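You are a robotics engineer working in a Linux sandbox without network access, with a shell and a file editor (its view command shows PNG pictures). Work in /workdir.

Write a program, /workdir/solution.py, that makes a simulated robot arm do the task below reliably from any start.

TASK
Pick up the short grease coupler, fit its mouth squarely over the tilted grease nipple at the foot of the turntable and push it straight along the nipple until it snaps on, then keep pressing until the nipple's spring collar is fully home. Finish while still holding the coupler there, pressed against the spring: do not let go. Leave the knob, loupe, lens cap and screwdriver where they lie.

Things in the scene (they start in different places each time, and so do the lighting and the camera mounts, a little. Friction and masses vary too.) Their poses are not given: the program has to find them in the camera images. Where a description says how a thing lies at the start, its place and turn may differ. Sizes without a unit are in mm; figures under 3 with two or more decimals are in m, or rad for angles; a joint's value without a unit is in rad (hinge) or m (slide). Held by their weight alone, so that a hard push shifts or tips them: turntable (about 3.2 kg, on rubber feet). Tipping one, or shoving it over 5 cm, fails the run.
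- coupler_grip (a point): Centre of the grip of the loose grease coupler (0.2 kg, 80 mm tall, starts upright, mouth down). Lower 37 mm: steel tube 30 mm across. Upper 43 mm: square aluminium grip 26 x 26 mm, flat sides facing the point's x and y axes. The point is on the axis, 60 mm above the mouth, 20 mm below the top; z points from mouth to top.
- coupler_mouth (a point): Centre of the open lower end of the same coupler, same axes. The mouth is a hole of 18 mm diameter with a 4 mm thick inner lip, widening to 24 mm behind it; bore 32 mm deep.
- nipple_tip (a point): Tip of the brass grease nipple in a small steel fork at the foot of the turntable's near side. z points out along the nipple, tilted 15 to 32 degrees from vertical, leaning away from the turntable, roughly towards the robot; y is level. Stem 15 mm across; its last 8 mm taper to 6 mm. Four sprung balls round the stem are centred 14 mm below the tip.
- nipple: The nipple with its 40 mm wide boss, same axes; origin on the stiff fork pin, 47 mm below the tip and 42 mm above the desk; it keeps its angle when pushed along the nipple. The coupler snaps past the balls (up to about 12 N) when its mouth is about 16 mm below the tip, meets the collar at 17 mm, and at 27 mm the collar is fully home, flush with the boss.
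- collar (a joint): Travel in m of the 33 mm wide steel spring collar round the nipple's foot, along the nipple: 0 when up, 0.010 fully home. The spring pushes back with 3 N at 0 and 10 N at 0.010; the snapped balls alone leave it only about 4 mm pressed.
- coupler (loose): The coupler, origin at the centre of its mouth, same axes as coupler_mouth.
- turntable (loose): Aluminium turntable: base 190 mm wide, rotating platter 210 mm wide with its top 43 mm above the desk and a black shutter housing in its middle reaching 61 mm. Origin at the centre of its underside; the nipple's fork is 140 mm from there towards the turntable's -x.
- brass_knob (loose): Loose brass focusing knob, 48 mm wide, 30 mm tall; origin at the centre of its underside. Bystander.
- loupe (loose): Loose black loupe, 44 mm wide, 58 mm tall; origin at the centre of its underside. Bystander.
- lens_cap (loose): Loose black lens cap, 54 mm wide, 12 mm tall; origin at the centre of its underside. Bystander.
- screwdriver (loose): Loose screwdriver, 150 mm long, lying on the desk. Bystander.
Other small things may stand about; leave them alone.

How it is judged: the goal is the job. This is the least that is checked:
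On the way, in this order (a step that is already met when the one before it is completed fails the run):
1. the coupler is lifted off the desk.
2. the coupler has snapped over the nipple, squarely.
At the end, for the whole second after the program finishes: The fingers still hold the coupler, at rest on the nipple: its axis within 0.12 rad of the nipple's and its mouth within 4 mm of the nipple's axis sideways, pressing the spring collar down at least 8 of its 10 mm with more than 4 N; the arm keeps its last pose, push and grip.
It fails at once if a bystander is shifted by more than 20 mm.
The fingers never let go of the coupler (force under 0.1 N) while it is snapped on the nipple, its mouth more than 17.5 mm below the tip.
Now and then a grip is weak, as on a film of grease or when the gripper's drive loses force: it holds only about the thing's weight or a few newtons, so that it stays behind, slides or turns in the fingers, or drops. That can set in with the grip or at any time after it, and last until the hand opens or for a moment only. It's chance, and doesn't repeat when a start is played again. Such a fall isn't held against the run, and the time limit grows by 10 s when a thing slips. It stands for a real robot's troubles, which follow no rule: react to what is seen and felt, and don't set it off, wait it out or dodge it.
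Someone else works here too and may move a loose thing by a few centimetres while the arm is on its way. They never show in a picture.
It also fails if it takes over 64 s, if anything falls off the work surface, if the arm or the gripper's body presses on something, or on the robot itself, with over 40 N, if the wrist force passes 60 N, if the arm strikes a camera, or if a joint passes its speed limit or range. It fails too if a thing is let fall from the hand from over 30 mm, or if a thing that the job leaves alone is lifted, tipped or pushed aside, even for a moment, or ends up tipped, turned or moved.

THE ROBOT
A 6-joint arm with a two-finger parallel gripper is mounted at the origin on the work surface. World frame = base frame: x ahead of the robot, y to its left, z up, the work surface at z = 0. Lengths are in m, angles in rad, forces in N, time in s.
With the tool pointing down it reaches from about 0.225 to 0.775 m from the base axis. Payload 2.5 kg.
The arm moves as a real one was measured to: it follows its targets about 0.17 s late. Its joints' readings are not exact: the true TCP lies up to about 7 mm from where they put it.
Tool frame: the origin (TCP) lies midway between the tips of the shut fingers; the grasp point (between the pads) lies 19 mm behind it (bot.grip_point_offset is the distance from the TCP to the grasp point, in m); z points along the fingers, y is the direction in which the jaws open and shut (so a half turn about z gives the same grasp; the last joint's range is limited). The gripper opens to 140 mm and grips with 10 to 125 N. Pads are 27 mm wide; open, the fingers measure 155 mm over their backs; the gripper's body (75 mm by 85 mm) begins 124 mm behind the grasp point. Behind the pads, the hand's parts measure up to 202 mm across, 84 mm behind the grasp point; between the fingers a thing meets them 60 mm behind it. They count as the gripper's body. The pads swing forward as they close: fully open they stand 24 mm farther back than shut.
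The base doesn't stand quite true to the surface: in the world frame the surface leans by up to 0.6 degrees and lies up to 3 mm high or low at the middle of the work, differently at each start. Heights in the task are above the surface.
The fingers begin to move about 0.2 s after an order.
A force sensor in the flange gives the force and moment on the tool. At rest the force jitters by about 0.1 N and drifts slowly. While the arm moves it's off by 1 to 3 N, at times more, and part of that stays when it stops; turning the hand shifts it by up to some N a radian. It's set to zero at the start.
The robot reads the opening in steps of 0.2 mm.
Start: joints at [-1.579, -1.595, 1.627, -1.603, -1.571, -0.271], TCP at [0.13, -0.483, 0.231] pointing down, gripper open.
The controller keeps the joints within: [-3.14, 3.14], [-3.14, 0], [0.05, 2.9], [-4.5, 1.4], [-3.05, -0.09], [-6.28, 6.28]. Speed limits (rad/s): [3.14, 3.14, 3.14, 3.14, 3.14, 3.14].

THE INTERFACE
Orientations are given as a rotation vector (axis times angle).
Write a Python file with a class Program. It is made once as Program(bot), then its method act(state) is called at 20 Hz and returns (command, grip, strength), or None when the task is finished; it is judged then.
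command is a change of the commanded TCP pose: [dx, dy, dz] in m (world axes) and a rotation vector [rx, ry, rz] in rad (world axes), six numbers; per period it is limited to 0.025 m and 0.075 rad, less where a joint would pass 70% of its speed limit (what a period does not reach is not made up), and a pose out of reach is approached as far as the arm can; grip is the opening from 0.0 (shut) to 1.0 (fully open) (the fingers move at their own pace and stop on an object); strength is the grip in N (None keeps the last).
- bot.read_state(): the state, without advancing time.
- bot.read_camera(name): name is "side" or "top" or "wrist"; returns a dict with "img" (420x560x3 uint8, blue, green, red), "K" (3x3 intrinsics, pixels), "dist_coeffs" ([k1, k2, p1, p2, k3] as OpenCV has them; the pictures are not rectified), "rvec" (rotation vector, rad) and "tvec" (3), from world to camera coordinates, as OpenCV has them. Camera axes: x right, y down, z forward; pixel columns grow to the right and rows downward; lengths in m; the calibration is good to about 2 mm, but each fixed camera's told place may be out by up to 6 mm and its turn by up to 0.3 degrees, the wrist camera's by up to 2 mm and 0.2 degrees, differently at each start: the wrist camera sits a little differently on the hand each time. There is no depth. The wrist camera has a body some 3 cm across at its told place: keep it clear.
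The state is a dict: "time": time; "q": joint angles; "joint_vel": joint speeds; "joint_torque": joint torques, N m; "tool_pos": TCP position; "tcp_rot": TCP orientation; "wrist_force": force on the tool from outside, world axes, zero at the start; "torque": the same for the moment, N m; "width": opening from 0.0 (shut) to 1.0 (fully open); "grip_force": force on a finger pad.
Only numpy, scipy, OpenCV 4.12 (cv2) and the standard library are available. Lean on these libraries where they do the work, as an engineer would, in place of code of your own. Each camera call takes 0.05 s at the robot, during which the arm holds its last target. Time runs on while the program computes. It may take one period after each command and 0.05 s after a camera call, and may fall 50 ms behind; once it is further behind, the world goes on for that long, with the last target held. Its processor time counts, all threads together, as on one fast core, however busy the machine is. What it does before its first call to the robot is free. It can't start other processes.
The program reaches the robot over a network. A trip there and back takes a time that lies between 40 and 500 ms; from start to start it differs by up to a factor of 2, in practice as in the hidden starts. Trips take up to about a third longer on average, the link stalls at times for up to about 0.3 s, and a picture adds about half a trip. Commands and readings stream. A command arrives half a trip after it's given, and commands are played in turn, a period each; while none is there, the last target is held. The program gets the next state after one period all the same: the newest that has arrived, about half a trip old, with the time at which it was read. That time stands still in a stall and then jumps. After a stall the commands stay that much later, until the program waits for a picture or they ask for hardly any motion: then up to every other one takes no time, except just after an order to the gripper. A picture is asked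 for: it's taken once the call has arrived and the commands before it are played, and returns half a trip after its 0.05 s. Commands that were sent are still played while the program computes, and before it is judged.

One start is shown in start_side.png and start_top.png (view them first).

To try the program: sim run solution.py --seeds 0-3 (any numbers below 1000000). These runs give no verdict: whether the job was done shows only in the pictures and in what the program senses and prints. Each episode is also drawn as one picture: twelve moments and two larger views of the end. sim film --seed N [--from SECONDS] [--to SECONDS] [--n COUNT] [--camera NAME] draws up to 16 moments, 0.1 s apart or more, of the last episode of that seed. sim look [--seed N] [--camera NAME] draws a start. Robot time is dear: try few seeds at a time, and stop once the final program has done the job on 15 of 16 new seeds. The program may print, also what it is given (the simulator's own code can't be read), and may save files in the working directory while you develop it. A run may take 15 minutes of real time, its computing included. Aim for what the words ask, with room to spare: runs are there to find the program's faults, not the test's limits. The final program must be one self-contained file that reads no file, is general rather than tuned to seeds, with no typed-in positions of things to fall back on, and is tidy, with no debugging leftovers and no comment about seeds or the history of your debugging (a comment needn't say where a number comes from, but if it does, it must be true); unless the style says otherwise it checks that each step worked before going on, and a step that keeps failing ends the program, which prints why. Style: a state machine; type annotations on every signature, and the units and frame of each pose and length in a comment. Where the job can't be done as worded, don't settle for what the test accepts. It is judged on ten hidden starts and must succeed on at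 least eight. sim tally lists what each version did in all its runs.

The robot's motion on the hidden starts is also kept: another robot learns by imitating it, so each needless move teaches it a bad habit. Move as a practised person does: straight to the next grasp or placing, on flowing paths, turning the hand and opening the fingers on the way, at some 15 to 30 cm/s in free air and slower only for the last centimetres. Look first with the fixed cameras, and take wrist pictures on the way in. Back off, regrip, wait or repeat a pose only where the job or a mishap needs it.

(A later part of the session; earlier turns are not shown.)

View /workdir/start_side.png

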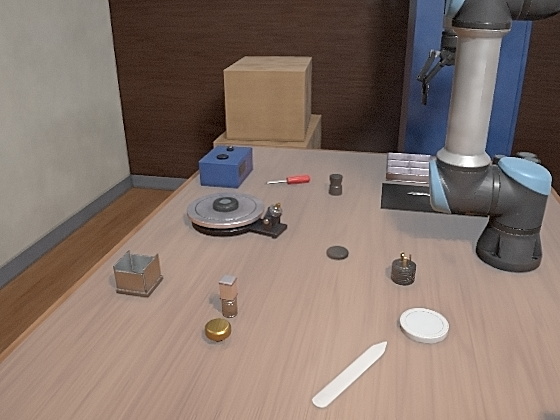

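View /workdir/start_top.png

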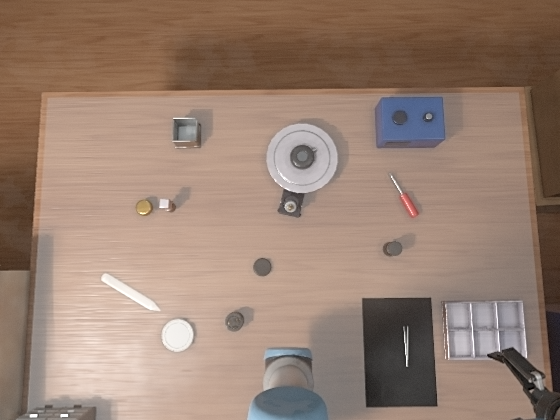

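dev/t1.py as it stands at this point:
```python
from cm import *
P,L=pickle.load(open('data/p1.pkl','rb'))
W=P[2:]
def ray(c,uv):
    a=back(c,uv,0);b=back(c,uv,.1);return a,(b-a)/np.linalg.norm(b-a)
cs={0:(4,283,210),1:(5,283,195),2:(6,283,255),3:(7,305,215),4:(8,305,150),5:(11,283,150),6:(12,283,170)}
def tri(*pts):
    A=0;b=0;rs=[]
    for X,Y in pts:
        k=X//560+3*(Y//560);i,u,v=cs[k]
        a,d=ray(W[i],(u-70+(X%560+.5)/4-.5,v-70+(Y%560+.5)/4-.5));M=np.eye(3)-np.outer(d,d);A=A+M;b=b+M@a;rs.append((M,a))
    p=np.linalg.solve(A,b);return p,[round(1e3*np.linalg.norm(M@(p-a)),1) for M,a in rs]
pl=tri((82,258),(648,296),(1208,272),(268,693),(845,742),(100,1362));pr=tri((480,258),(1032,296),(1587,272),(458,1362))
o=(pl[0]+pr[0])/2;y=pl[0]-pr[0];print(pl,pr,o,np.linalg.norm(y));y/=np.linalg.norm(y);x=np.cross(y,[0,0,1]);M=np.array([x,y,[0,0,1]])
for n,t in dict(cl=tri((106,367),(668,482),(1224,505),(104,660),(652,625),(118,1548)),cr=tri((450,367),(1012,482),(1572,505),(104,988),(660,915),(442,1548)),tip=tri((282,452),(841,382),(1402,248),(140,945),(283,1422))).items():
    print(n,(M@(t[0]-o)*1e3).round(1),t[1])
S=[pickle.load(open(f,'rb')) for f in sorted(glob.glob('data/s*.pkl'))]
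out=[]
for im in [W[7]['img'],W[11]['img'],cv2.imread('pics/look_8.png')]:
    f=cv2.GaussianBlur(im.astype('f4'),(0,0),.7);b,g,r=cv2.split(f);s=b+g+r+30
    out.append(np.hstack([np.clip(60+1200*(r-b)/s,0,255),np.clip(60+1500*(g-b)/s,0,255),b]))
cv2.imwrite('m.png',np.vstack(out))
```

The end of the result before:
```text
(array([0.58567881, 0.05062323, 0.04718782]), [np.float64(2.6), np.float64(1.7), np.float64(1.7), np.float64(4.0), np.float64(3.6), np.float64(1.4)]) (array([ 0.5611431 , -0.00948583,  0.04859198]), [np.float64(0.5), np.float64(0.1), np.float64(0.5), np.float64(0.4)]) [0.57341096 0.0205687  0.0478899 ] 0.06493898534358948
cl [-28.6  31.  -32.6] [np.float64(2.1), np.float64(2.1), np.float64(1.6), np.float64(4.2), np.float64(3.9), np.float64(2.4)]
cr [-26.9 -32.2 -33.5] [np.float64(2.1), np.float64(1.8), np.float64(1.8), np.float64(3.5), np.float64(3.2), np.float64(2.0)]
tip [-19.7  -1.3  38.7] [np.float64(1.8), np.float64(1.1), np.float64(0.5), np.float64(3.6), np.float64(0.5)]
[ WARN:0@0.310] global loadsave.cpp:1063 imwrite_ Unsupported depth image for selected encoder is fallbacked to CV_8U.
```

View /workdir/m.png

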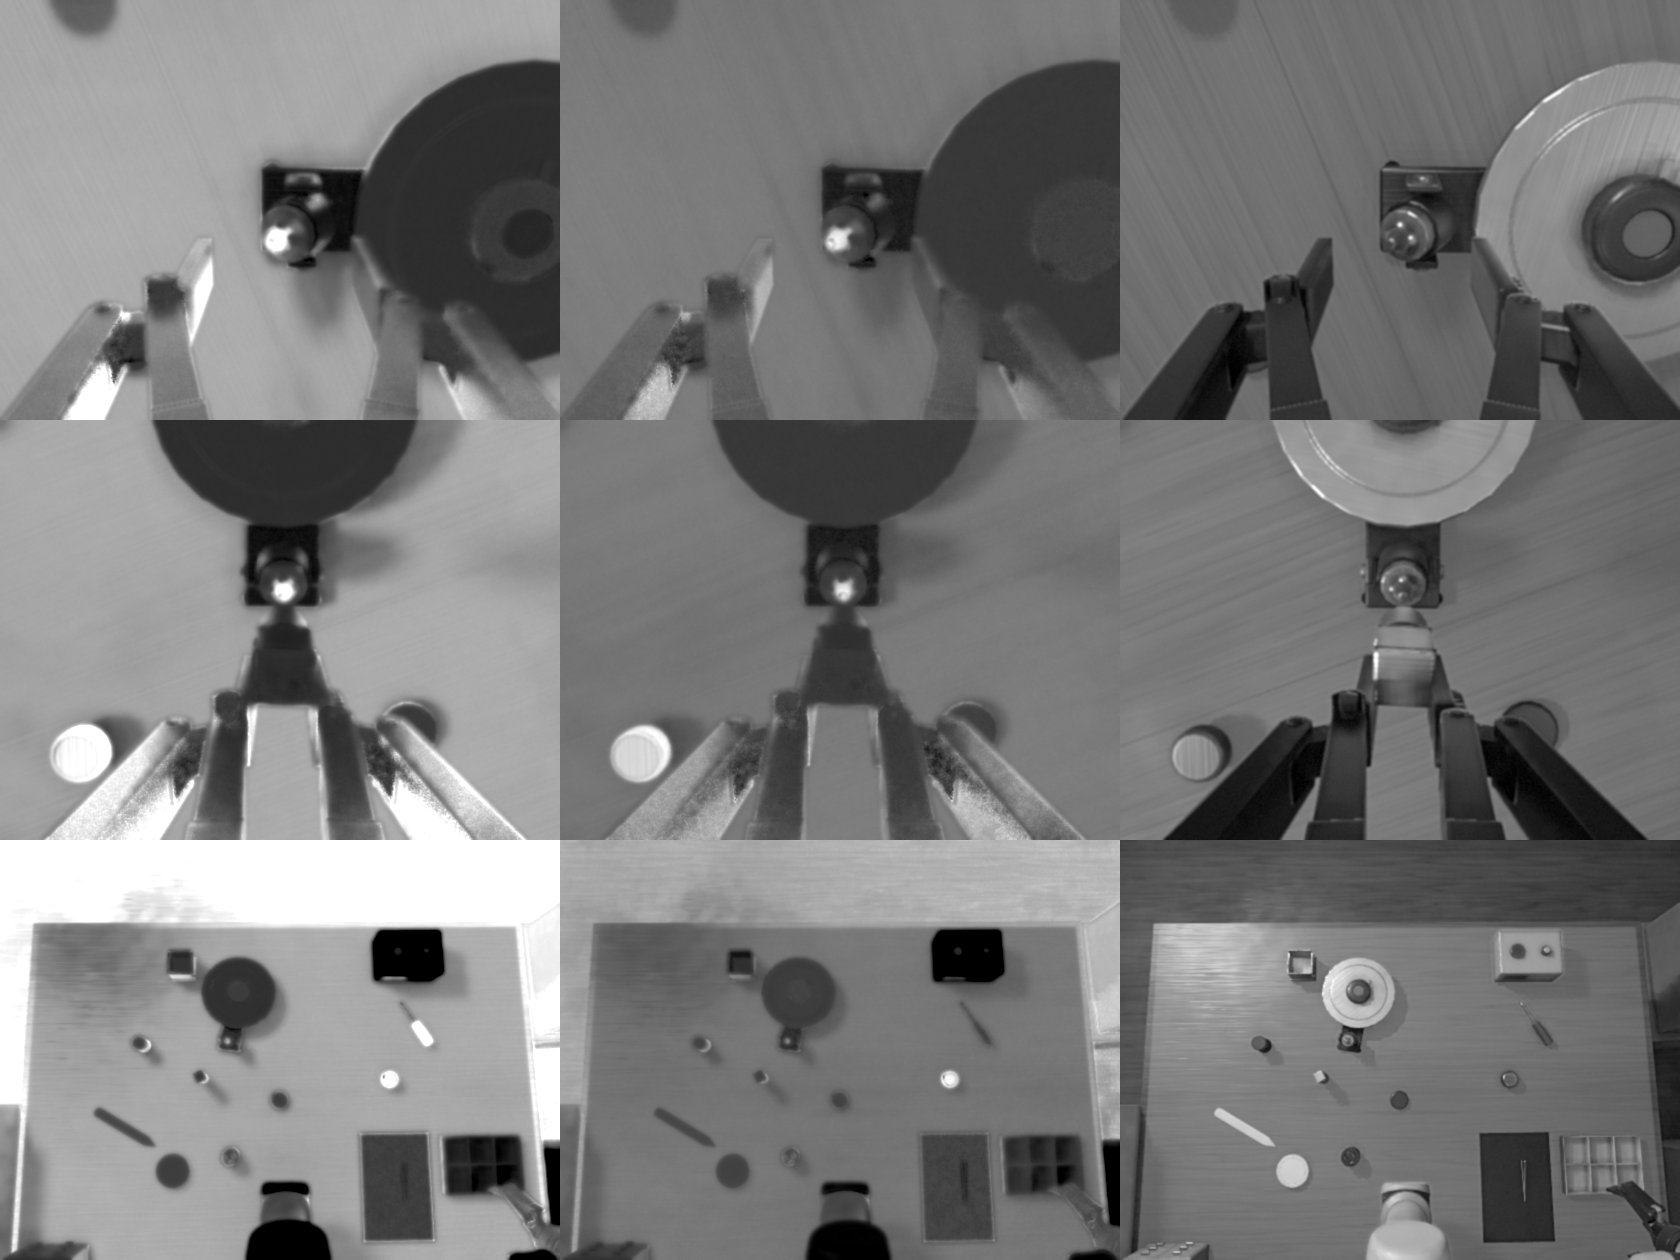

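```bash
cd /workdir; cat > dev/vision.py <<'E'
"""Pick up the grease coupler, snap it onto the tilted nipple and hold it pressed home.

Units: m, rad, N, s; picture positions in px.  Frames:
  world      the robot's base frame, as the robot's own readings give it
  tool       origin at the TCP, z along the fingers, y along the jaws, wrist camera on the +x side
  coupler    origin at the centre of the mouth, z towards the top, flats facing x and y
  turntable  origin under its centre, z up, the fork towards -x
  nipple     origin on the fork pin, z out along the nipple, y level
"""
from dataclasses import dataclass
from enum import Enum, auto
from typing import Any, Callable, Generator, NamedTuple, Optional, Sequence

import cv2
import numpy as np
from numpy.typing import ArrayLike
from scipy.interpolate import BSpline
from scipy.ndimage import gaussian_filter1d, maximum_filter
from scipy.optimize import least_squares
from scipy.spatial.transform import Rotation

Array = np.ndarray
UP = np.array([0.0, 0.0, 1.0])

# Coupler, m, coupler frame.
COUPLER_LENGTH = 0.080
TUBE_LENGTH = 0.037
TUBE_RADIUS = 0.015
GRIP_HALF = 0.013
FACE_HALF = 0.0125  # the bright part of a face, inside its rounded edges

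# Turntable, m, turntable frame; the fork's plate is as measured in wrist pictures.
PLATTER_RADIUS = 0.1045  # mean radius of the faceted rim
PLATTER_TOP = 0.043
PIN = np.array([-0.140, 0.0, 0.042])
PLATE_FRONT, PLATE_HALF, PLATE_BOTTOM, PLATE_TOP = -0.168, 0.032, 0.003, 0.012

# Nipple, m, nipple frame; its tilt from the vertical, rad.
TIP_Z, TAPER_Z, COLLAR_Z, BOSS_Z = 0.047, 0.039, 0.030, 0.020
TIP_RADIUS, STEM_RADIUS, COLLAR_RADIUS = 0.003, 0.0075, 0.0163
TILT_RANGE = np.radians([15.0, 32.0])


# ---------------------------------------------------------------- geometry

class Pose(NamedTuple):
    """A frame within a parent frame: origin (m) and orientation."""
    pos: Array
    rot: Rotation

    def apply(self, points: ArrayLike) -> Array:
        return self.rot.apply(points) + self.pos

    def then(self, child: "Pose") -> "Pose":
        return Pose(self.apply(child.pos), self.rot * child.rot)

    def inv(self) -> "Pose":
        return Pose(-self.rot.inv().apply(self.pos), self.rot.inv())

    def axis(self, index: int) -> Array:
        return self.rot.as_matrix()[:, index]

    def shifted(self, offset: Array) -> "Pose":
        """Moved by offset (m, parent frame)."""
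        return Pose(self.pos + offset, self.rot)


def about(axes: str, angles: ArrayLike) -> Rotation:
    return Rotation.from_euler(axes, angles)


def wrap(angle: ArrayLike, period: float = 2 * np.pi) -> Array:
    return (np.asarray(angle) + period / 2) % period - period / 2


def heading(vector: Array) -> float:
    return float(np.arctan2(vector[1], vector[0]))


def directions(count: int) -> Array:
    angles = np.arange(count) * 2 * np.pi / count
    return np.column_stack([np.cos(angles), np.sin(angles)])


def ring(radius: float, z: float, count: int = 48) -> Array:
    """Points (m) round the z axis."""
    return np.column_stack([radius * directions(count), np.full(count, z)])


# ---------------------------------------------------------------- pictures

# How an edge shows: weights on the change of (log blue, log red, warmth) going out across it.
METAL = np.array([-1.0, 0.0, 2.0])
BLACK = np.array([0.0, 1.0, 0.0])
BRIGHT = np.array([-0.5, -0.5, 0.0])
BRASS = np.array([0.0, 0.0, -4.0])
MIN_EDGE = 0.04  # weakest change per px that counts as an edge


class View:
    """One picture with its calibration."""

    def __init__(self, shot: dict[str, Any]) -> None:
        self.matrix = np.asarray(shot["K"], float)
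        self.dist = np.ravel(shot["dist_coeffs"]).astype(float)
        self.rot = Rotation.from_rotvec(np.ravel(shot["rvec"])).as_matrix()  # world to camera
        self.shift = np.ravel(shot["tvec"]).astype(float)  # m, camera frame
        self.eye = -self.rot.T @ self.shift  # m, world
        blue, green, red = cv2.split(cv2.GaussianBlur(shot["img"].astype(np.float32), (0, 0), 0.6) + 10)
        self.layers = cv2.merge([cv2.log(blue), cv2.log(red), (red - blue) / (blue + green + red)])
        self.clear = np.ones(blue.shape, np.float32)  # 0 where the hand is in the way

    def project(self, points: Array) -> Array:
        """Pixels of points (m, world).  cv2.projectPoints, with its Jacobian, is too slow for grids."""
        local = points @ self.rot.T + self.shift
        x, y = local[..., 0] / local[..., 2], local[..., 1] / local[..., 2]
        k1, k2, p1, p2, k3 = self.dist
        r2 = np.minimum(x * x + y * y, 1.0)
        gain = 1 + r2 * (k1 + r2 * (k2 + r2 * k3)) + 2 * (p1 * y + p2 * x)
        return np.stack([x * gain + p2 * r2, y * gain + p1 * r2], -1) * np.diag(self.matrix)[:2] + self.matrix[:2, 2]

    def sample(self, pixels: Array) -> Array:
        """(log blue, log red, warmth) at a 2-D array of pixels."""
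        return cv2.remap(self.layers, pixels.astype(np.float32), None, cv2.INTER_LINEAR,
                         borderMode=cv2.BORDER_REPLICATE)

    def sees(self, pixels: Array) -> Array:
        return cv2.remap(self.clear, pixels.astype(np.float32), None, cv2.INTER_NEAREST) > 0

    def hide(self, points: Array) -> None:
        """Disregard what lies behind the convex hull of points (m, world)."""
        cv2.fillConvexPoly(self.clear, cv2.convexHull(self.project(points).astype(np.int32)), 0.0)


def level_grid(centre: Array, half: ArrayLike, z: float, step: float) -> Array:
    """A level grid of points (m, world) at height z, reaching half (m; x, y) each way from centre."""
    xs, ys = (np.arange(-h, h, step) + c for c, h in zip(centre, np.broadcast_to(half, 2)))
    return np.stack(np.broadcast_arrays(xs[:, None], ys[None, :], z), -1)


class Edge(NamedTuple):
    """Points of a predicted edge (px), their outward normals, and how the edge shows."""
    pixels: Array
    normals: Array
    look: Optional[Array]  # None: any change of colour


Outline = Callable[[Array, View], list[Edge]]


def straight_edge(view: View, frame: Pose, start: ArrayLike, end: ArrayLike, inside: ArrayLike,
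                  look: Optional[Array], count: int = 10) -> Edge:
    """The edge from start to end, with the point inside on its inner side (all m, in frame)."""
    first, last, inner = view.project(frame.apply([start, end, inside]))
    normal = np.array([last[1] - first[1], first[0] - last[0]]) / (np.linalg.norm(last - first) + 1e-9)
    normal *= np.sign(normal @ (first - inner))
    return Edge(first + np.linspace(0.12, 0.88, count)[:, None] * (last - first), np.tile(normal, (count, 1)), look)


def round_edge(view: View, frame: Pose, rings: Sequence[Array], normals: Array, look: Optional[Array]) -> Edge:
    """The silhouette of the convex hull of rings (m, in frame) where it has the given normals."""
    pixels = view.project(frame.apply(np.vstack(rings)))
    return Edge(pixels[np.argmax(normals @ pixels.T, axis=1)], normals, look)


def edge_strength(view: View, edge: Edge, offsets: Array) -> Array:
    """Change per px across the edge at each point (rows) and offset (columns; px, picture axes)."""
    at, half = edge.pixels[:, None] + offsets, 0.75 * edge.normals[:, None]
    change = (view.sample(at + half) - view.sample(at - half)) / 1.5
    strength = np.linalg.norm(change * [1.5, 1.5, 6.0], axis=-1) if edge.look is None else change @ edge.look
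    return strength * view.sees(at)


def trace(view: View, edge: Edge, reach: float) -> tuple[Array, Array]:
    """Where each point's edge lies along its normal, within reach (px), and whether there is one."""
    steps = np.arange(-reach, reach + 0.01, 0.25)
    strength = edge_strength(view, edge, steps[None, :, None] * edge.normals[:, None])
    best = np.argmax(strength * (1 - 0.3 * (steps / reach) ** 2), axis=1)
    found = (strength[np.arange(len(best)), best] > MIN_EDGE) & (np.abs(steps[best]) < reach)
    return edge.pixels + steps[best, None] * edge.normals, found


def fit(outline: Outline, view: View, start: Array, spread: ArrayLike,
        reaches: Sequence[float]) -> tuple[Array, Array]:
    """Fit a model's parameters, known to about spread, to the picture's edges.

    Returns them and, for each of the model's edges, the share of its points that the picture bears out.
    """
    def misfit(scaled: Array, targets: Array, normals: Array, found: Array) -> Array:
        pixels = np.vstack([edge.pixels for edge in outline(start + scaled * spread, view)])
        gap = np.sum((pixels - targets) * normals, axis=1)[found]  # px
        return np.concatenate([0.7 * np.sign(gap) * np.sqrt(np.log1p((gap / 0.7) ** 2)), scaled])

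    scaled = np.zeros(len(start))
    for reach in reaches:
        edges = outline(start + scaled * spread, view)
        targets, found = (np.concatenate(part) for part in zip(*(trace(view, edge, reach) for edge in edges)))
        normals = np.vstack([edge.normals for edge in edges])
        scaled = least_squares(misfit, scaled, args=(targets, normals, found), ftol=1e-2, max_nfev=6).x
    result = start + scaled * spread
    return result, np.array([trace(view, edge, 1.5)[1].mean() for edge in outline(result, view)])


# ---------------------------------------------------------------- finding the turntable and its nipple
# Parameters: the turntable's x, y, z (m, world) and yaw, and the nipple's tilt (rad).

def turntable_pose(params: Array) -> Pose:
    """The turntable frame in the world."""
    return Pose(params[:3], about("z", params[3]))


def nipple_pose(params: Array) -> Pose:
    """The nipple frame in the world."""
    return turntable_pose(params).then(Pose(PIN, about("y", -params[4])))


PLATTER_RINGS = [ring(PLATTER_RADIUS, PLATTER_TOP, 180)]
COLLAR_RINGS = [ring(COLLAR_RADIUS, BOSS_Z), ring(COLLAR_RADIUS, COLLAR_Z)]
STEM_RINGS = [ring(STEM_RADIUS, COLLAR_Z + 0.003), ring(STEM_RADIUS, TAPER_Z), ring(TIP_RADIUS, TIP_Z)]


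def nipple_outline(params: Array, view: View) -> list[Edge]:
    """Collar, stem."""
    nipple = nipple_pose(params)
    return [round_edge(view, nipple, COLLAR_RINGS, directions(40), BRIGHT),
            round_edge(view, nipple, STEM_RINGS, directions(20), BRASS)]


def turntable_outline(params: Array, view: View) -> list[Edge]:
    """Platter, the plate's front and two sides, collar, stem."""
    base = turntable_pose(params)
    eye = base.inv().apply(view.eye)  # m, turntable frame
    z = PLATE_BOTTOM if eye[0] < PLATE_FRONT else PLATE_TOP
    edges = [round_edge(view, base, PLATTER_RINGS, directions(120), METAL),
             straight_edge(view, base, [PLATE_FRONT, -0.027, z], [PLATE_FRONT, 0.027, z], [PIN[0], 0, z], BLACK)]
    for y in (-PLATE_HALF, PLATE_HALF):
        z = PLATE_BOTTOM if eye[1] / y > 1 else PLATE_TOP
        edges.append(straight_edge(view, base, [-0.158, y, z], [-0.100, y, z], [PIN[0], 0, z], BLACK))
    return edges + nipple_outline(params, view)


def spot_turntable(view: View, centre: Array, half: ArrayLike) -> Array:
    """Rough parameters from the platter's rim and the dark plate, within half (m) of centre (m, world)."""
    step = 0.003  # m
    grid = level_grid(centre, np.add(half, PLATTER_RADIUS + 0.012), PLATTER_TOP, step)
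    pixels = view.project(grid)
    metal, seen = view.sample(pixels) @ np.float32([0.3, 0.0, -5.0]), view.sees(pixels)
    slopes = [cv2.Sobel(metal, -1, *order) / 8 for order in ((0, 1), (1, 0))]
    scale = seen / (np.hypot(*slopes) + 0.05)
    offsets = np.mgrid[-39:40, -39:40] * step
    band = np.exp(-((np.hypot(*offsets) - PLATTER_RADIUS) / 0.004) ** 2)
    votes = sum(cv2.filter2D(slope * scale, -1, -offset * band, borderType=cv2.BORDER_CONSTANT)
                for slope, offset in zip(slopes, offsets))
    middle = grid[np.unravel_index(np.argmax(votes), votes.shape)] * [1, 1, 0]

    yaws = heading(middle) + np.radians(np.arange(-80.0, 80.0))
    plate = level_grid(np.array([-0.138, 0.0]), [0.026, PLATE_HALF], PLATE_TOP, 0.004).reshape(-1, 3)
    pixels = view.project(plate @ about("z", -yaws).as_matrix() + middle)
    red, seen = view.sample(pixels)[..., 1], view.sees(pixels)
    darkness = ((np.percentile(red, 70) - red) * seen).sum(axis=1) / (seen.sum(axis=1) + 20)
    return np.array([*middle, yaws[np.argmax(gaussian_filter1d(darkness, 2))], TILT_RANGE.mean()])


def find_turntable(top: View, centre: Array, half: ArrayLike) -> Optional[Array]:
    """Parameters from the top camera, which is too far off to tell the tilt."""
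    params, support = fit(turntable_outline, top, spot_turntable(top, centre, half),
                          [0.005, 0.005, 1e-4, 0.05, 1e-3], (2.0,))
    return params if support[0] > 0.5 else None


def measure_nipple(wrist: View, expected: Array) -> tuple[Optional[Array], bool]:
    """Parameters from a wrist picture, and whether the nipple itself was seen well."""
    params, _ = fit(lambda p, view: turntable_outline(p, view)[:4], wrist, spot_turntable(wrist, expected, 0.07),
                    [0.01, 0.01, 0.006, 0.08, 1e-3], (9.0, 4.0))
    trials = [np.append(params[:4], tilt) for tilt in np.arange(TILT_RANGE[0] - 0.04, TILT_RANGE[1] + 0.05, 0.04)]
    params = max(trials, key=lambda p: sum(edge_strength(wrist, edge, np.zeros((1, 2))).mean()
                                           for edge in nipple_outline(p, wrist)))
    params, support = fit(turntable_outline, wrist, params, [0.005, 0.005, 0.005, 0.05, 0.1], (3.0, 2.0))
    if support[0] < 0.12:
        return None, False
    tilt_fits = TILT_RANGE[0] - 0.07 < params[4] < TILT_RANGE[1] + 0.07
    return params, bool(tilt_fits and support[4] > 0.5 and support[5] > 0.4)


# ---------------------------------------------------------------- finding the coupler

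SQUARE = np.array([[1, -1], [1, 1], [-1, 1], [-1, -1], [1, -1]])
TUBE_RINGS = [ring(TUBE_RADIUS, 0.0005)]


def top_face(view: View, coupler: Pose) -> list[Edge]:
    """The four edges of the top of a coupler at this pose (world)."""
    corners = np.column_stack([FACE_HALF * SQUARE, np.full(5, COUPLER_LENGTH)])
    return [straight_edge(view, coupler, a, b, COUPLER_LENGTH * UP, METAL) for a, b in zip(corners, corners[1:])]


def standing_outline(params: Array, view: View) -> list[Edge]:
    """Parameters: the mouth's x, y (m, world) and the yaw (rad)."""
    return top_face(view, Pose(np.append(params[:2], 0.0), about("z", params[2])))


def flank_contrast(side: View, place: Array) -> float:
    """How clearly the side camera shows both flanks of a tube standing near place (m, world)."""
    foot = Pose(np.append(place[:2], 0.0), about("z", heading(place - side.eye)))
    shifts = np.column_stack([np.arange(-7.0, 7.1, 0.5), np.zeros(29)])  # px
    flanks = [straight_edge(side, foot, [0, y, 0], [0, y, COUPLER_LENGTH], [0, 0, 0], None, 16)
              for y in (-TUBE_RADIUS, TUBE_RADIUS)]
    return float(np.minimum(*(np.minimum(edge_strength(side, edge, shifts), 0.3).mean(axis=0)
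                              for edge in flanks)).max())


def find_standing(view: View, centre: Array, half: ArrayLike, side: Optional[View] = None) -> Optional[Array]:
    """The upright coupler, by its square grey top, within half (m) of centre (m, world)."""
    step = 0.0025  # m
    grid = level_grid(centre, half, COUPLER_LENGTH, step)
    layers = view.sample(view.project(grid))
    metal = layers @ np.float32([0.6, 0.0, -4.0])
    inner, smooth = cv2.blur(metal, (7, 7)), cv2.blur(metal, (3, 3))
    around = np.sort([np.roll(smooth, shift, (0, 1)) for shift in np.rint(9 * directions(12)).astype(int)], axis=0)
    contrast = (inner - around[-3]) * (cv2.blur(layers[..., 0], (5, 5)) > np.median(layers[::4, ::4, 0]) - 0.2)
    peaks = (contrast == maximum_filter(contrast, 9)) & (contrast > 0.1)

    best, best_score = None, 0.06
    for place in grid[peaks][np.argsort(-contrast[peaks])[:4]]:
        pixel = np.linalg.norm(place - view.eye) / view.matrix[0, 0]  # m per px
        shifts = np.mgrid[-4:5, -4:5].reshape(2, -1).T * 0.0008 / pixel
        trials = [np.append(place[:2], yaw) for yaw in np.radians(np.arange(0, 90, 10))]
        start = max(trials, key=lambda p: sum(np.clip(edge_strength(view, edge, shifts), 0, 0.25).mean(axis=0)
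                                              for edge in standing_outline(p, view)).max())
        params, support = fit(standing_outline, view, start, [0.005, 0.005, 0.3], (max(0.004 / pixel, 2.0), 2.0))
        sides = sorted(np.median(edge_strength(view, edge, np.linspace(-1, 1, 5)[:, None] * edge.normals[0]).max(axis=1))
                       for edge in standing_outline(params, view))
        score = np.mean(sides[:3]) * support.mean() ** 2
        if side is not None:
            score *= min(flank_contrast(side, place) / 0.15, 1.0)
        if DEBUG: print('cand',params.round(4),support.round(1),np.round(sides,2),round(score,3),side and flank_contrast(side, place))
        if score > best_score and support.mean() > 0.7:
            best, best_score = params, score
    return best


def held_pose(params: Array) -> Pose:
    """The coupler in the tool frame, from the centre of its top (m, tool) and its turn (rotation vector, tool)."""
    rot = Rotation.from_rotvec(params[3:]) * about("x", np.pi)
    return Pose(params[:3] - rot.apply(COUPLER_LENGTH * UP), rot)


def held_outline(params: Array, view: View, tool: Pose) -> list[Edge]:
    """The top's four edges, the grip's lower edge and the rim of the mouth; tool is in the world."""
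    coupler = tool.then(held_pose(params))
    lower = straight_edge(view, coupler, [GRIP_HALF, -GRIP_HALF, TUBE_LENGTH + 0.002],
                          [GRIP_HALF, GRIP_HALF, TUBE_LENGTH + 0.002], [0, 0, TUBE_LENGTH], BRIGHT)
    fan = heading(lower.normals[0]) + np.linspace(-1.2, 1.2, 24)
    rim = round_edge(view, coupler, TUBE_RINGS, np.column_stack([np.cos(fan), np.sin(fan)]), None)
    return top_face(view, coupler) + [lower, rim]


def measure_held(wrist: View, tool: Pose, expected: Array) -> Optional[Array]:
    """How the coupler sits in the fingers (see held_pose); None if that is not near what was expected."""
    def outline(params: Array, view: View) -> list[Edge]:
        return held_outline(params, view, tool)

    params, support = fit(outline, wrist, expected, [0.005, 0.003, 0.002, 0.01, 0.04, 0.05], (12.0, 5.0, 2.5))
    if DEBUG: print('held',params.round(4),support.round(2))
    return params if support[:4].mean() > 0.7 and support[4:].max() > 0.5 else None
DEBUG=True
E
cat > dev/draw.py <<'E'
import numpy as np,cv2
def draw(img,edges,box=None,k=3):
    u0,v0,w,h=box or (0,0,560,420)
    o=cv2.resize((255*(img[v0:v0+h,u0:u0+w]/255)**.8).astype('u1'),None,fx=k,fy=k,interpolation=cv2.INTER_CUBIC)
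    for e in edges:
        for p in e.pixels: cv2.circle(o,tuple(np.rint((p-[u0,v0]+.5)*k-.5).astype(int).tolist()),1,(0,255,0),-1)
    return o
def mont(Z,n,f='m.png'):
    Z=Z+[Z[0]*0]*(-len(Z)%n)
    cv2.imwrite(f,np.vstack([np.hstack(Z[i:i+n]) for i in range(0,len(Z),n)]))
E
cat > dev/t2.py <<'E'
from vision import *
from draw import *
import pickle,glob,time
np.set_printoptions(suppress=True,linewidth=150)
P,L=pickle.load(open('data/p1.pkl','rb'));W=P[2:]
for f in sorted(glob.glob('data/s*.pkl')):
    d=pickle.load(open(f,'rb'));t0=time.process_time();t=View(d['top']);s=View(d['side'])
    print(find_turntable(t,np.array([.6,0]),[.25,.4]),time.process_time()-t0);print(find_standing(t,np.array([.48,0]),[.3,.6],s),time.process_time()-t0)
tt=find_turntable(View(P[0]),np.array([.6,0]),[.25,.4])
Z=[]
for i in range(4):
    t0=time.process_time();v=View(W[i]);p=find_standing(v,np.array([.528,-.189]),.085);print(p,time.process_time()-t0)
Z.append(draw(W[i]['img'],standing_outline(p,v),(183,100,200,200)))
for i in (4,5,7,11,12):
    t0=time.process_time();v=View(W[i]);p,ok=measure_nipple(v,tt);print(i,p.round(4),ok,nipple_pose(p).apply([0,0,.047]).round(4),time.process_time()-t0)
    E=turntable_outline(p,v)
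    if i>10:
        st=W[i]['state'];tool=Pose(st['tool_pos'],Rotation.from_rotvec(st['tcp_rot']))
        h=measure_held(v,tool,np.array([.008,0,-.044,0,0,0]));E+=held_outline(h,v,tool);print(time.process_time()-t0)
    Z.append(draw(W[i]['img'],E,(183,90,200,200)))
mont(Z,3)
E
OMP_NUM_THREADS=1 python3 dev/t2.py
```

View /workdir/m.png

```text
[ 0.64821234  0.03373352 -0.00000434  0.07929694  0.41004191] 0.04888477000000002
cand [ 0.77   -0.4484  0.0114] [0. 0. 1. 1.] [0.   0.   0.19 0.19] 0.016 0.19309511568055088
cand [ 0.176   0.0428 -0.0822] [1.  1.  1.  0.3] [0.01 0.19 0.21 0.32] 0.006 0.009990384037241421
cand [ 0.7605 -0.2763  0.8163] [0.9 1.  1.  0. ] [-0.03  0.08  0.09  0.2 ] 0.022 0.1347679716945355
cand [0.5434 0.443  0.9861] [1. 1. 1. 1.] [0.23 0.26 0.38 0.5 ] 0.289 0.19906104700716762
[0.54339992 0.44295962 0.98607347] 0.13001084000000002
[ 0.70957994 -0.02702998  0.00000388 -0.36684145  0.41019348] 0.02413023000000003
cand [ 0.7689 -0.3115  0.7724] [0.  0.9 0.9 0. ] [-0.    0.    0.24  0.25] 0.016 0.22736288704155447
cand [ 0.774  -0.3838  0.2919] [0.  0.5 1.  0. ] [-0.    0.    0.03  0.23] 0.001 0.22078709126611568
cand [ 0.7697 -0.274   0.736 ] [0.9 0.7 1.  0. ] [-0.    0.07  0.08  0.22] 0.021 0.18389665747000766
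cand [ 0.7725 -0.4092  0.7917] [0.  0.8 1.  0. ] [-0.    0.    0.15  0.16] 0.01 0.2205376099131814
None 0.09380617000000002
[ 0.72907377  0.02757853 -0.00000746  0.40716904  0.41008122] 0.026225459999999923
cand [ 0.7651 -0.4314  0.0313] [0. 0. 1. 1.] [0.   0.   0.16 0.29] 0.014 0.24835379049390405
cand [ 0.7644 -0.2826 -0.0048] [0. 1. 1. 0.] [-0.    0.    0.1   0.37] 0.008 0.1335991956512238
cand [0.5661 0.2764 0.1063] [1. 1. 1. 1.] [0.17 0.23 0.38 0.42] 0.258 0.26370271306884185
cand [0.3721 0.5    1.0325] [1. 1. 0. 1.] [0.   0.23 0.23 0.25] 0.023 0.0396977516825561
[0.56612059 0.27636406 0.10625319] 0.09332224999999994
cand [ 0.5216 -0.1932  1.3303] [1. 1. 1. 1.] [0.15 0.22 0.26 0.29] 0.212 None
cand [ 0.6062 -0.1068  0.2035] [0.2 0.1 0.  0. ] [-0.01  0.    0.    0.01] 0.0 None
[ 0.52163064 -0.19315677  1.33032434] 0.03127223999999995
cand [ 0.5215 -0.1933  1.3348] [1. 1. 1. 1.] [0.15 0.2  0.22 0.29] 0.188 None
cand [ 0.6044 -0.1075  0.4563] [0.2 0.  0.  0. ] [-0.04  0.01  0.01  0.01] -0.0 None
[ 0.52151746 -0.19327566  1.33483798] 0.033215419999999996
cand [ 0.5383 -0.2022  1.3141] [0.9 1.  1.  1. ] [0.14 0.21 0.23 0.27] 0.184 None
cand [ 0.6047 -0.1106  0.5612] [0.4 0.  0.  0. ] [0.   0.   0.   0.09] 0.0 None
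[ 0.53834046 -0.20220103  1.31413874] 0.03335297000000004
cand [ 0.4776 -0.2705  0.9757] [0.2 0.6 0.1 0. ] [0.01 0.01 0.01 0.23] 0.0 None
cand [ 0.5381 -0.2018  1.3192] [1. 1. 1. 1.] [0.11 0.15 0.21 0.25] 0.154 None
cand [ 0.608  -0.109   0.5236] [0. 0. 0. 0.] [-0.    0.    0.01  0.01] 0.0 None
[ 0.53808477 -0.20183658  1.31915092] 0.04463051000000007
4 [ 0.704  -0.029   0.0055 -0.3618  0.438 ] False [0.5544 0.0276 0.09  ] 0.04686210000000002
5 [ 0.7033 -0.029   0.0052 -0.3629  0.4269] True [0.5542 0.0277 0.09  ] 0.04983137999999998
7 [ 0.707  -0.0317  0.0059  1.3165  0.3018] False [ 0.6683 -0.1807  0.0927] 0.04615064000000002
11 [ 0.7036 -0.0292  0.0051 -0.3619  0.4267] True [0.5544 0.0273 0.0899] 0.04275454000000001
held [ 0.0129 -0.0005 -0.0443 -0.012  -0.1112  0.0234] [1.   0.7  0.1  0.1  0.   0.75]
Traceback (most recent call last):
  File "/workdir/dev/t2.py", line 19, in <module>
    h=measure_held(v,tool,np.array([.008,0,-.044,0,0,0]));E+=held_outline(h,v,tool);print(time.process_time()-t0)
                                                             ~~~~~~~~~~~~^^^^^^^^^^
  File "/workdir/dev/vision.py", line 350, in held_outline
    coupler = tool.then(held_pose(params))
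                        ~~~~~~~~~^^^^^^^^
  File "/workdir/dev/vision.py", line 344, in held_pose
    rot = Rotation.from_rotvec(params[3:]) * about("x", np.pi)
                               ~~~~~~^^^^
TypeError: 'NoneType' object is not subscriptable
```

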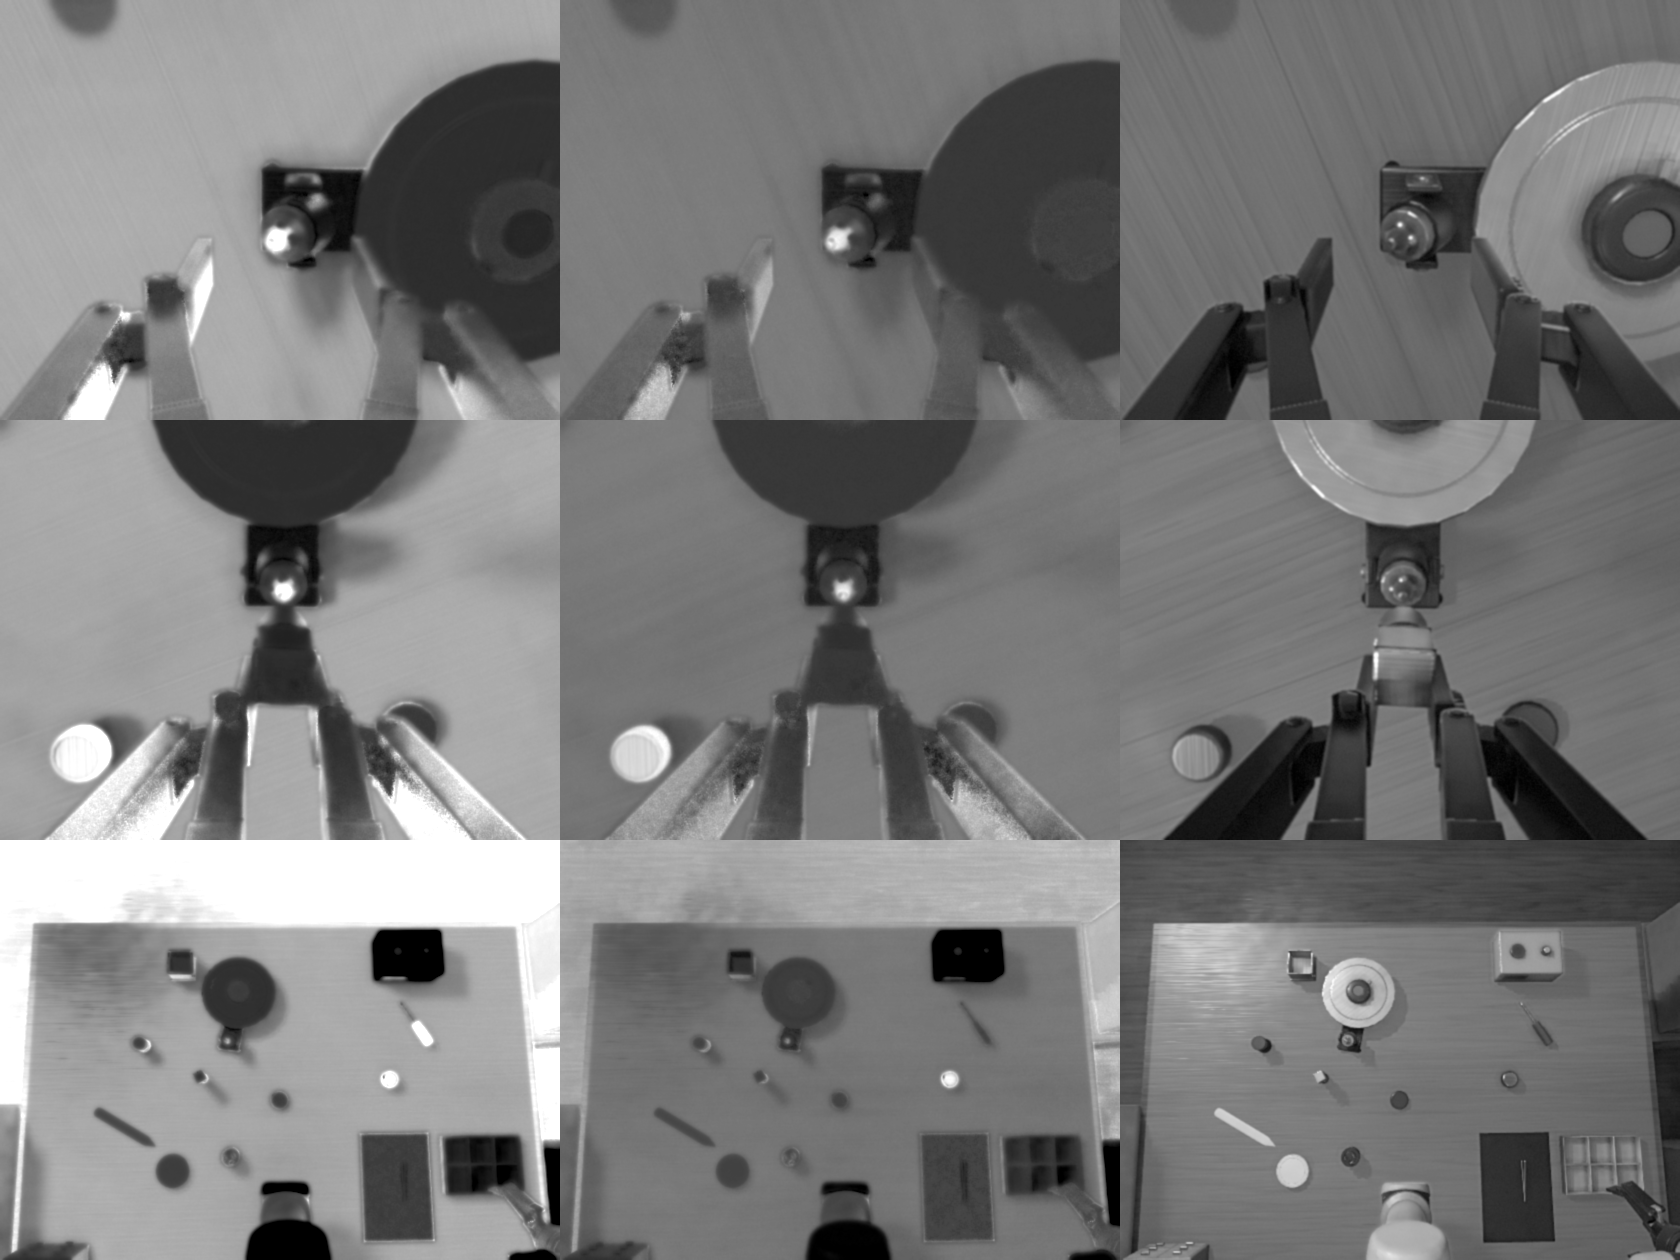

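```bash
cd /workdir; python3 - <<'E'
s=open('dev/vision.py').read()
s=s.replace("metal = layers @ np.float32([0.6, 0.0, -4.0])","metal = 0.6 * layers[..., 0] - 4.0 * np.abs(layers[..., 2])")
s=s.replace("np.argsort(-contrast[peaks])[:4]","np.argsort(-contrast[peaks])[:6]")
s=s.replace("""    return top_face(view, coupler) + [lower, rim]""","""    front, left, back, right = top_face(view, coupler)
    return [front, left, back._replace(look=None), right, lower, rim]""")
s=s.replace("return params if support[:4].mean() > 0.7 and support[4:].max() > 0.5 else None","return params if support[:4].mean() > 0.0 else None")
open('dev/vision.py','w').write(s)
s=open('dev/t2.py').read()
s=s.replace("v=View(W[i]);p,ok","v=View(W[i]);v.clear[265:]=0;p,ok").replace("h=measure_held","v.clear[:]=1;h=measure_held").replace(".008,0,-.044",".010,0,-.044")
open('dev/t2.py','w').write(s)
E
OMP_NUM_THREADS=1 python3 dev/t2.py
```

View /workdir/m.png

```text
[ 0.64821234  0.03373352 -0.00000434  0.07929694  0.41004191] 0.05205479999999996
cand [0.5434 0.443  0.9861] [1. 1. 1. 1.] [0.23 0.26 0.38 0.5 ] 0.289 0.19906104700716762
cand [0.3767 0.4876 1.1095] [1. 1. 0. 1.] [0.   0.19 0.2  0.2 ] 0.01 0.02151823182952662
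cand [ 0.1773  0.0432 -0.0389] [1.  1.  1.  0.2] [0.01 0.19 0.21 0.33] 0.006 0.010560043077623473
cand [ 0.3019  0.3534 -0.1132] [0.6 0.1 1.  0.6] [-0.    0.12  0.14  0.22] 0.002 0.013179618016518586
cand [ 0.2268 -0.3211  0.9972] [0.5 0.6 0.6 0.6] [0.18 0.3  0.32 0.49] 0.048 0.08076122022072071
cand [ 0.197  -0.3211  0.7532] [0.4 0.4 0.5 0.4] [0.19 0.25 0.28 0.31] 0.025 0.08604384604210705
[0.54339992 0.44295962 0.98607347] 0.17074032
[ 0.70957994 -0.02702998  0.00000388 -0.36684145  0.41019348] 0.027543789999999957
cand [ 0.5275 -0.1888  1.3145] [1. 1. 1. 1.] [0.16 0.2  0.27 0.34] 0.209 0.2576978294398275
cand [0.382  0.4955 1.059 ] [1. 1. 0. 1.] [0.   0.17 0.18 0.19] 0.013 0.028871829811008654
cand [0.3048 0.3679 0.7201] [0.1 0.8 0.6 1. ] [-0.    0.1   0.19  0.21] 0.006 0.022980953327800188
cand [ 0.2084 -0.3171  0.9112] [0.5 0.5 0.5 0.5] [0.2  0.22 0.26 0.4 ] 0.031 0.08117431501255125
cand [ 0.7579 -0.2664 -0.059 ] [0.  1.  1.  0.8] [-0.01  0.08  0.13  0.18] 0.033 0.15248010314199703
cand [ 0.5699  0.0295 -0.06  ] [1.  1.  0.3 0.3] [0.07 0.14 0.27 0.44] 0.068 0.22052429606435156
[ 0.52749801 -0.1887878   1.31448826] 0.134893649
[ 0.72907377  0.02757853 -0.00000746  0.40716904  0.41008122] 0.02935085999999998
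cand [0.5661 0.2764 0.1063] [1. 1. 1. 1.] [0.17 0.23 0.38 0.42] 0.258 0.26370271306884185
cand [0.3721 0.5    1.0325] [1. 1. 0. 1.] [0.   0.23 0.23 0.25] 0.023 0.0396977516825561
cand [ 0.2973  0.3665 -0.0809] [0.6 0.1 1.  0.6] [0.   0.13 0.17 0.23] 0.004 0.018263009204883524
cand [ 0.6016 -0.0269  0.3374] [1. 1. 1. 1.] [0.18 0.29 0.31 0.32] 0.259 0.2321476364249598
cand [ 0.1887 -0.5993  1.1561] [0.  1.  1.  0.8] [0.01 0.06 0.12 0.32] 0.013 0.06261555982122896
cand [ 0.7568 -0.2582  0.7686] [0.5 0.6 1.  0. ] [-0.06  0.04  0.04  0.21] 0.002 0.13488356522031594
[ 0.60163653 -0.02687789  0.33741371] 0.13251927000000008
cand [ 0.5217 -0.193   1.3362] [1. 1. 1. 1.] [0.16 0.22 0.26 0.29] 0.211 None
cand [ 0.6062 -0.1068  0.2035] [0.2 0.1 0.  0. ] [-0.01  0.    0.    0.01] 0.0 None
[ 0.52166431 -0.19296497  1.33617901] 0.035894289999999995
cand [ 0.5215 -0.1933  1.3348] [1. 1. 1. 1.] [0.15 0.2  0.22 0.29] 0.188 None
cand [ 0.6044 -0.1075  0.4563] [0.2 0.  0.  0. ] [-0.04  0.01  0.01  0.01] -0.0 None
[ 0.52151746 -0.19327566  1.33483798] 0.03646916
cand [ 0.5383 -0.2022  1.3141] [0.9 1.  1.  1. ] [0.14 0.21 0.23 0.27] 0.184 None
cand [ 0.6047 -0.1106  0.5612] [0.4 0.  0.  0. ] [0.   0.   0.   0.09] 0.0 None
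[ 0.53834046 -0.20220103  1.31413874] 0.03571262999999991
cand [ 0.4776 -0.2705  0.9757] [0.2 0.6 0.1 0. ] [0.01 0.01 0.01 0.23] 0.0 None
cand [ 0.5381 -0.2018  1.3192] [1. 1. 1. 1.] [0.11 0.15 0.21 0.25] 0.154 None
cand [ 0.6052 -0.1133  0.6282] [1. 0. 0. 0.] [-0.    0.    0.01  0.23] 0.0 None
[ 0.53808477 -0.20183658  1.31915092] 0.051194740000000016
4 [ 0.704  -0.029   0.0055 -0.3618  0.438 ] False [0.5544 0.0276 0.09  ] 0.05069612000000001
5 [ 0.7033 -0.029   0.0052 -0.3629  0.4269] True [0.5542 0.0277 0.09  ] 0.05203743999999988
7 [ 0.707  -0.0315  0.0086 -0.3343  0.2629] False [0.5632 0.0185 0.096 ] 0.0532750500000001
11 [ 0.7036 -0.0292  0.0051 -0.3619  0.4267] True [0.5544 0.0273 0.0899] 0.04709919000000018
held [ 0.0133  0.002  -0.0451 -0.0072  0.0031  0.0538] [1.  0.6 1.  0.6 0.8 1. ]
0.0833807900000001
12 [ 0.7038 -0.0292  0.0041 -0.3623  0.4208] True [0.5549 0.0272 0.089 ] 0.04692614000000006
held [ 0.0134  0.0018 -0.0455 -0.0092  0.0046  0.0569] [1.  0.7 1.  0.6 0.8 1. ]
0.08337732000000009
```

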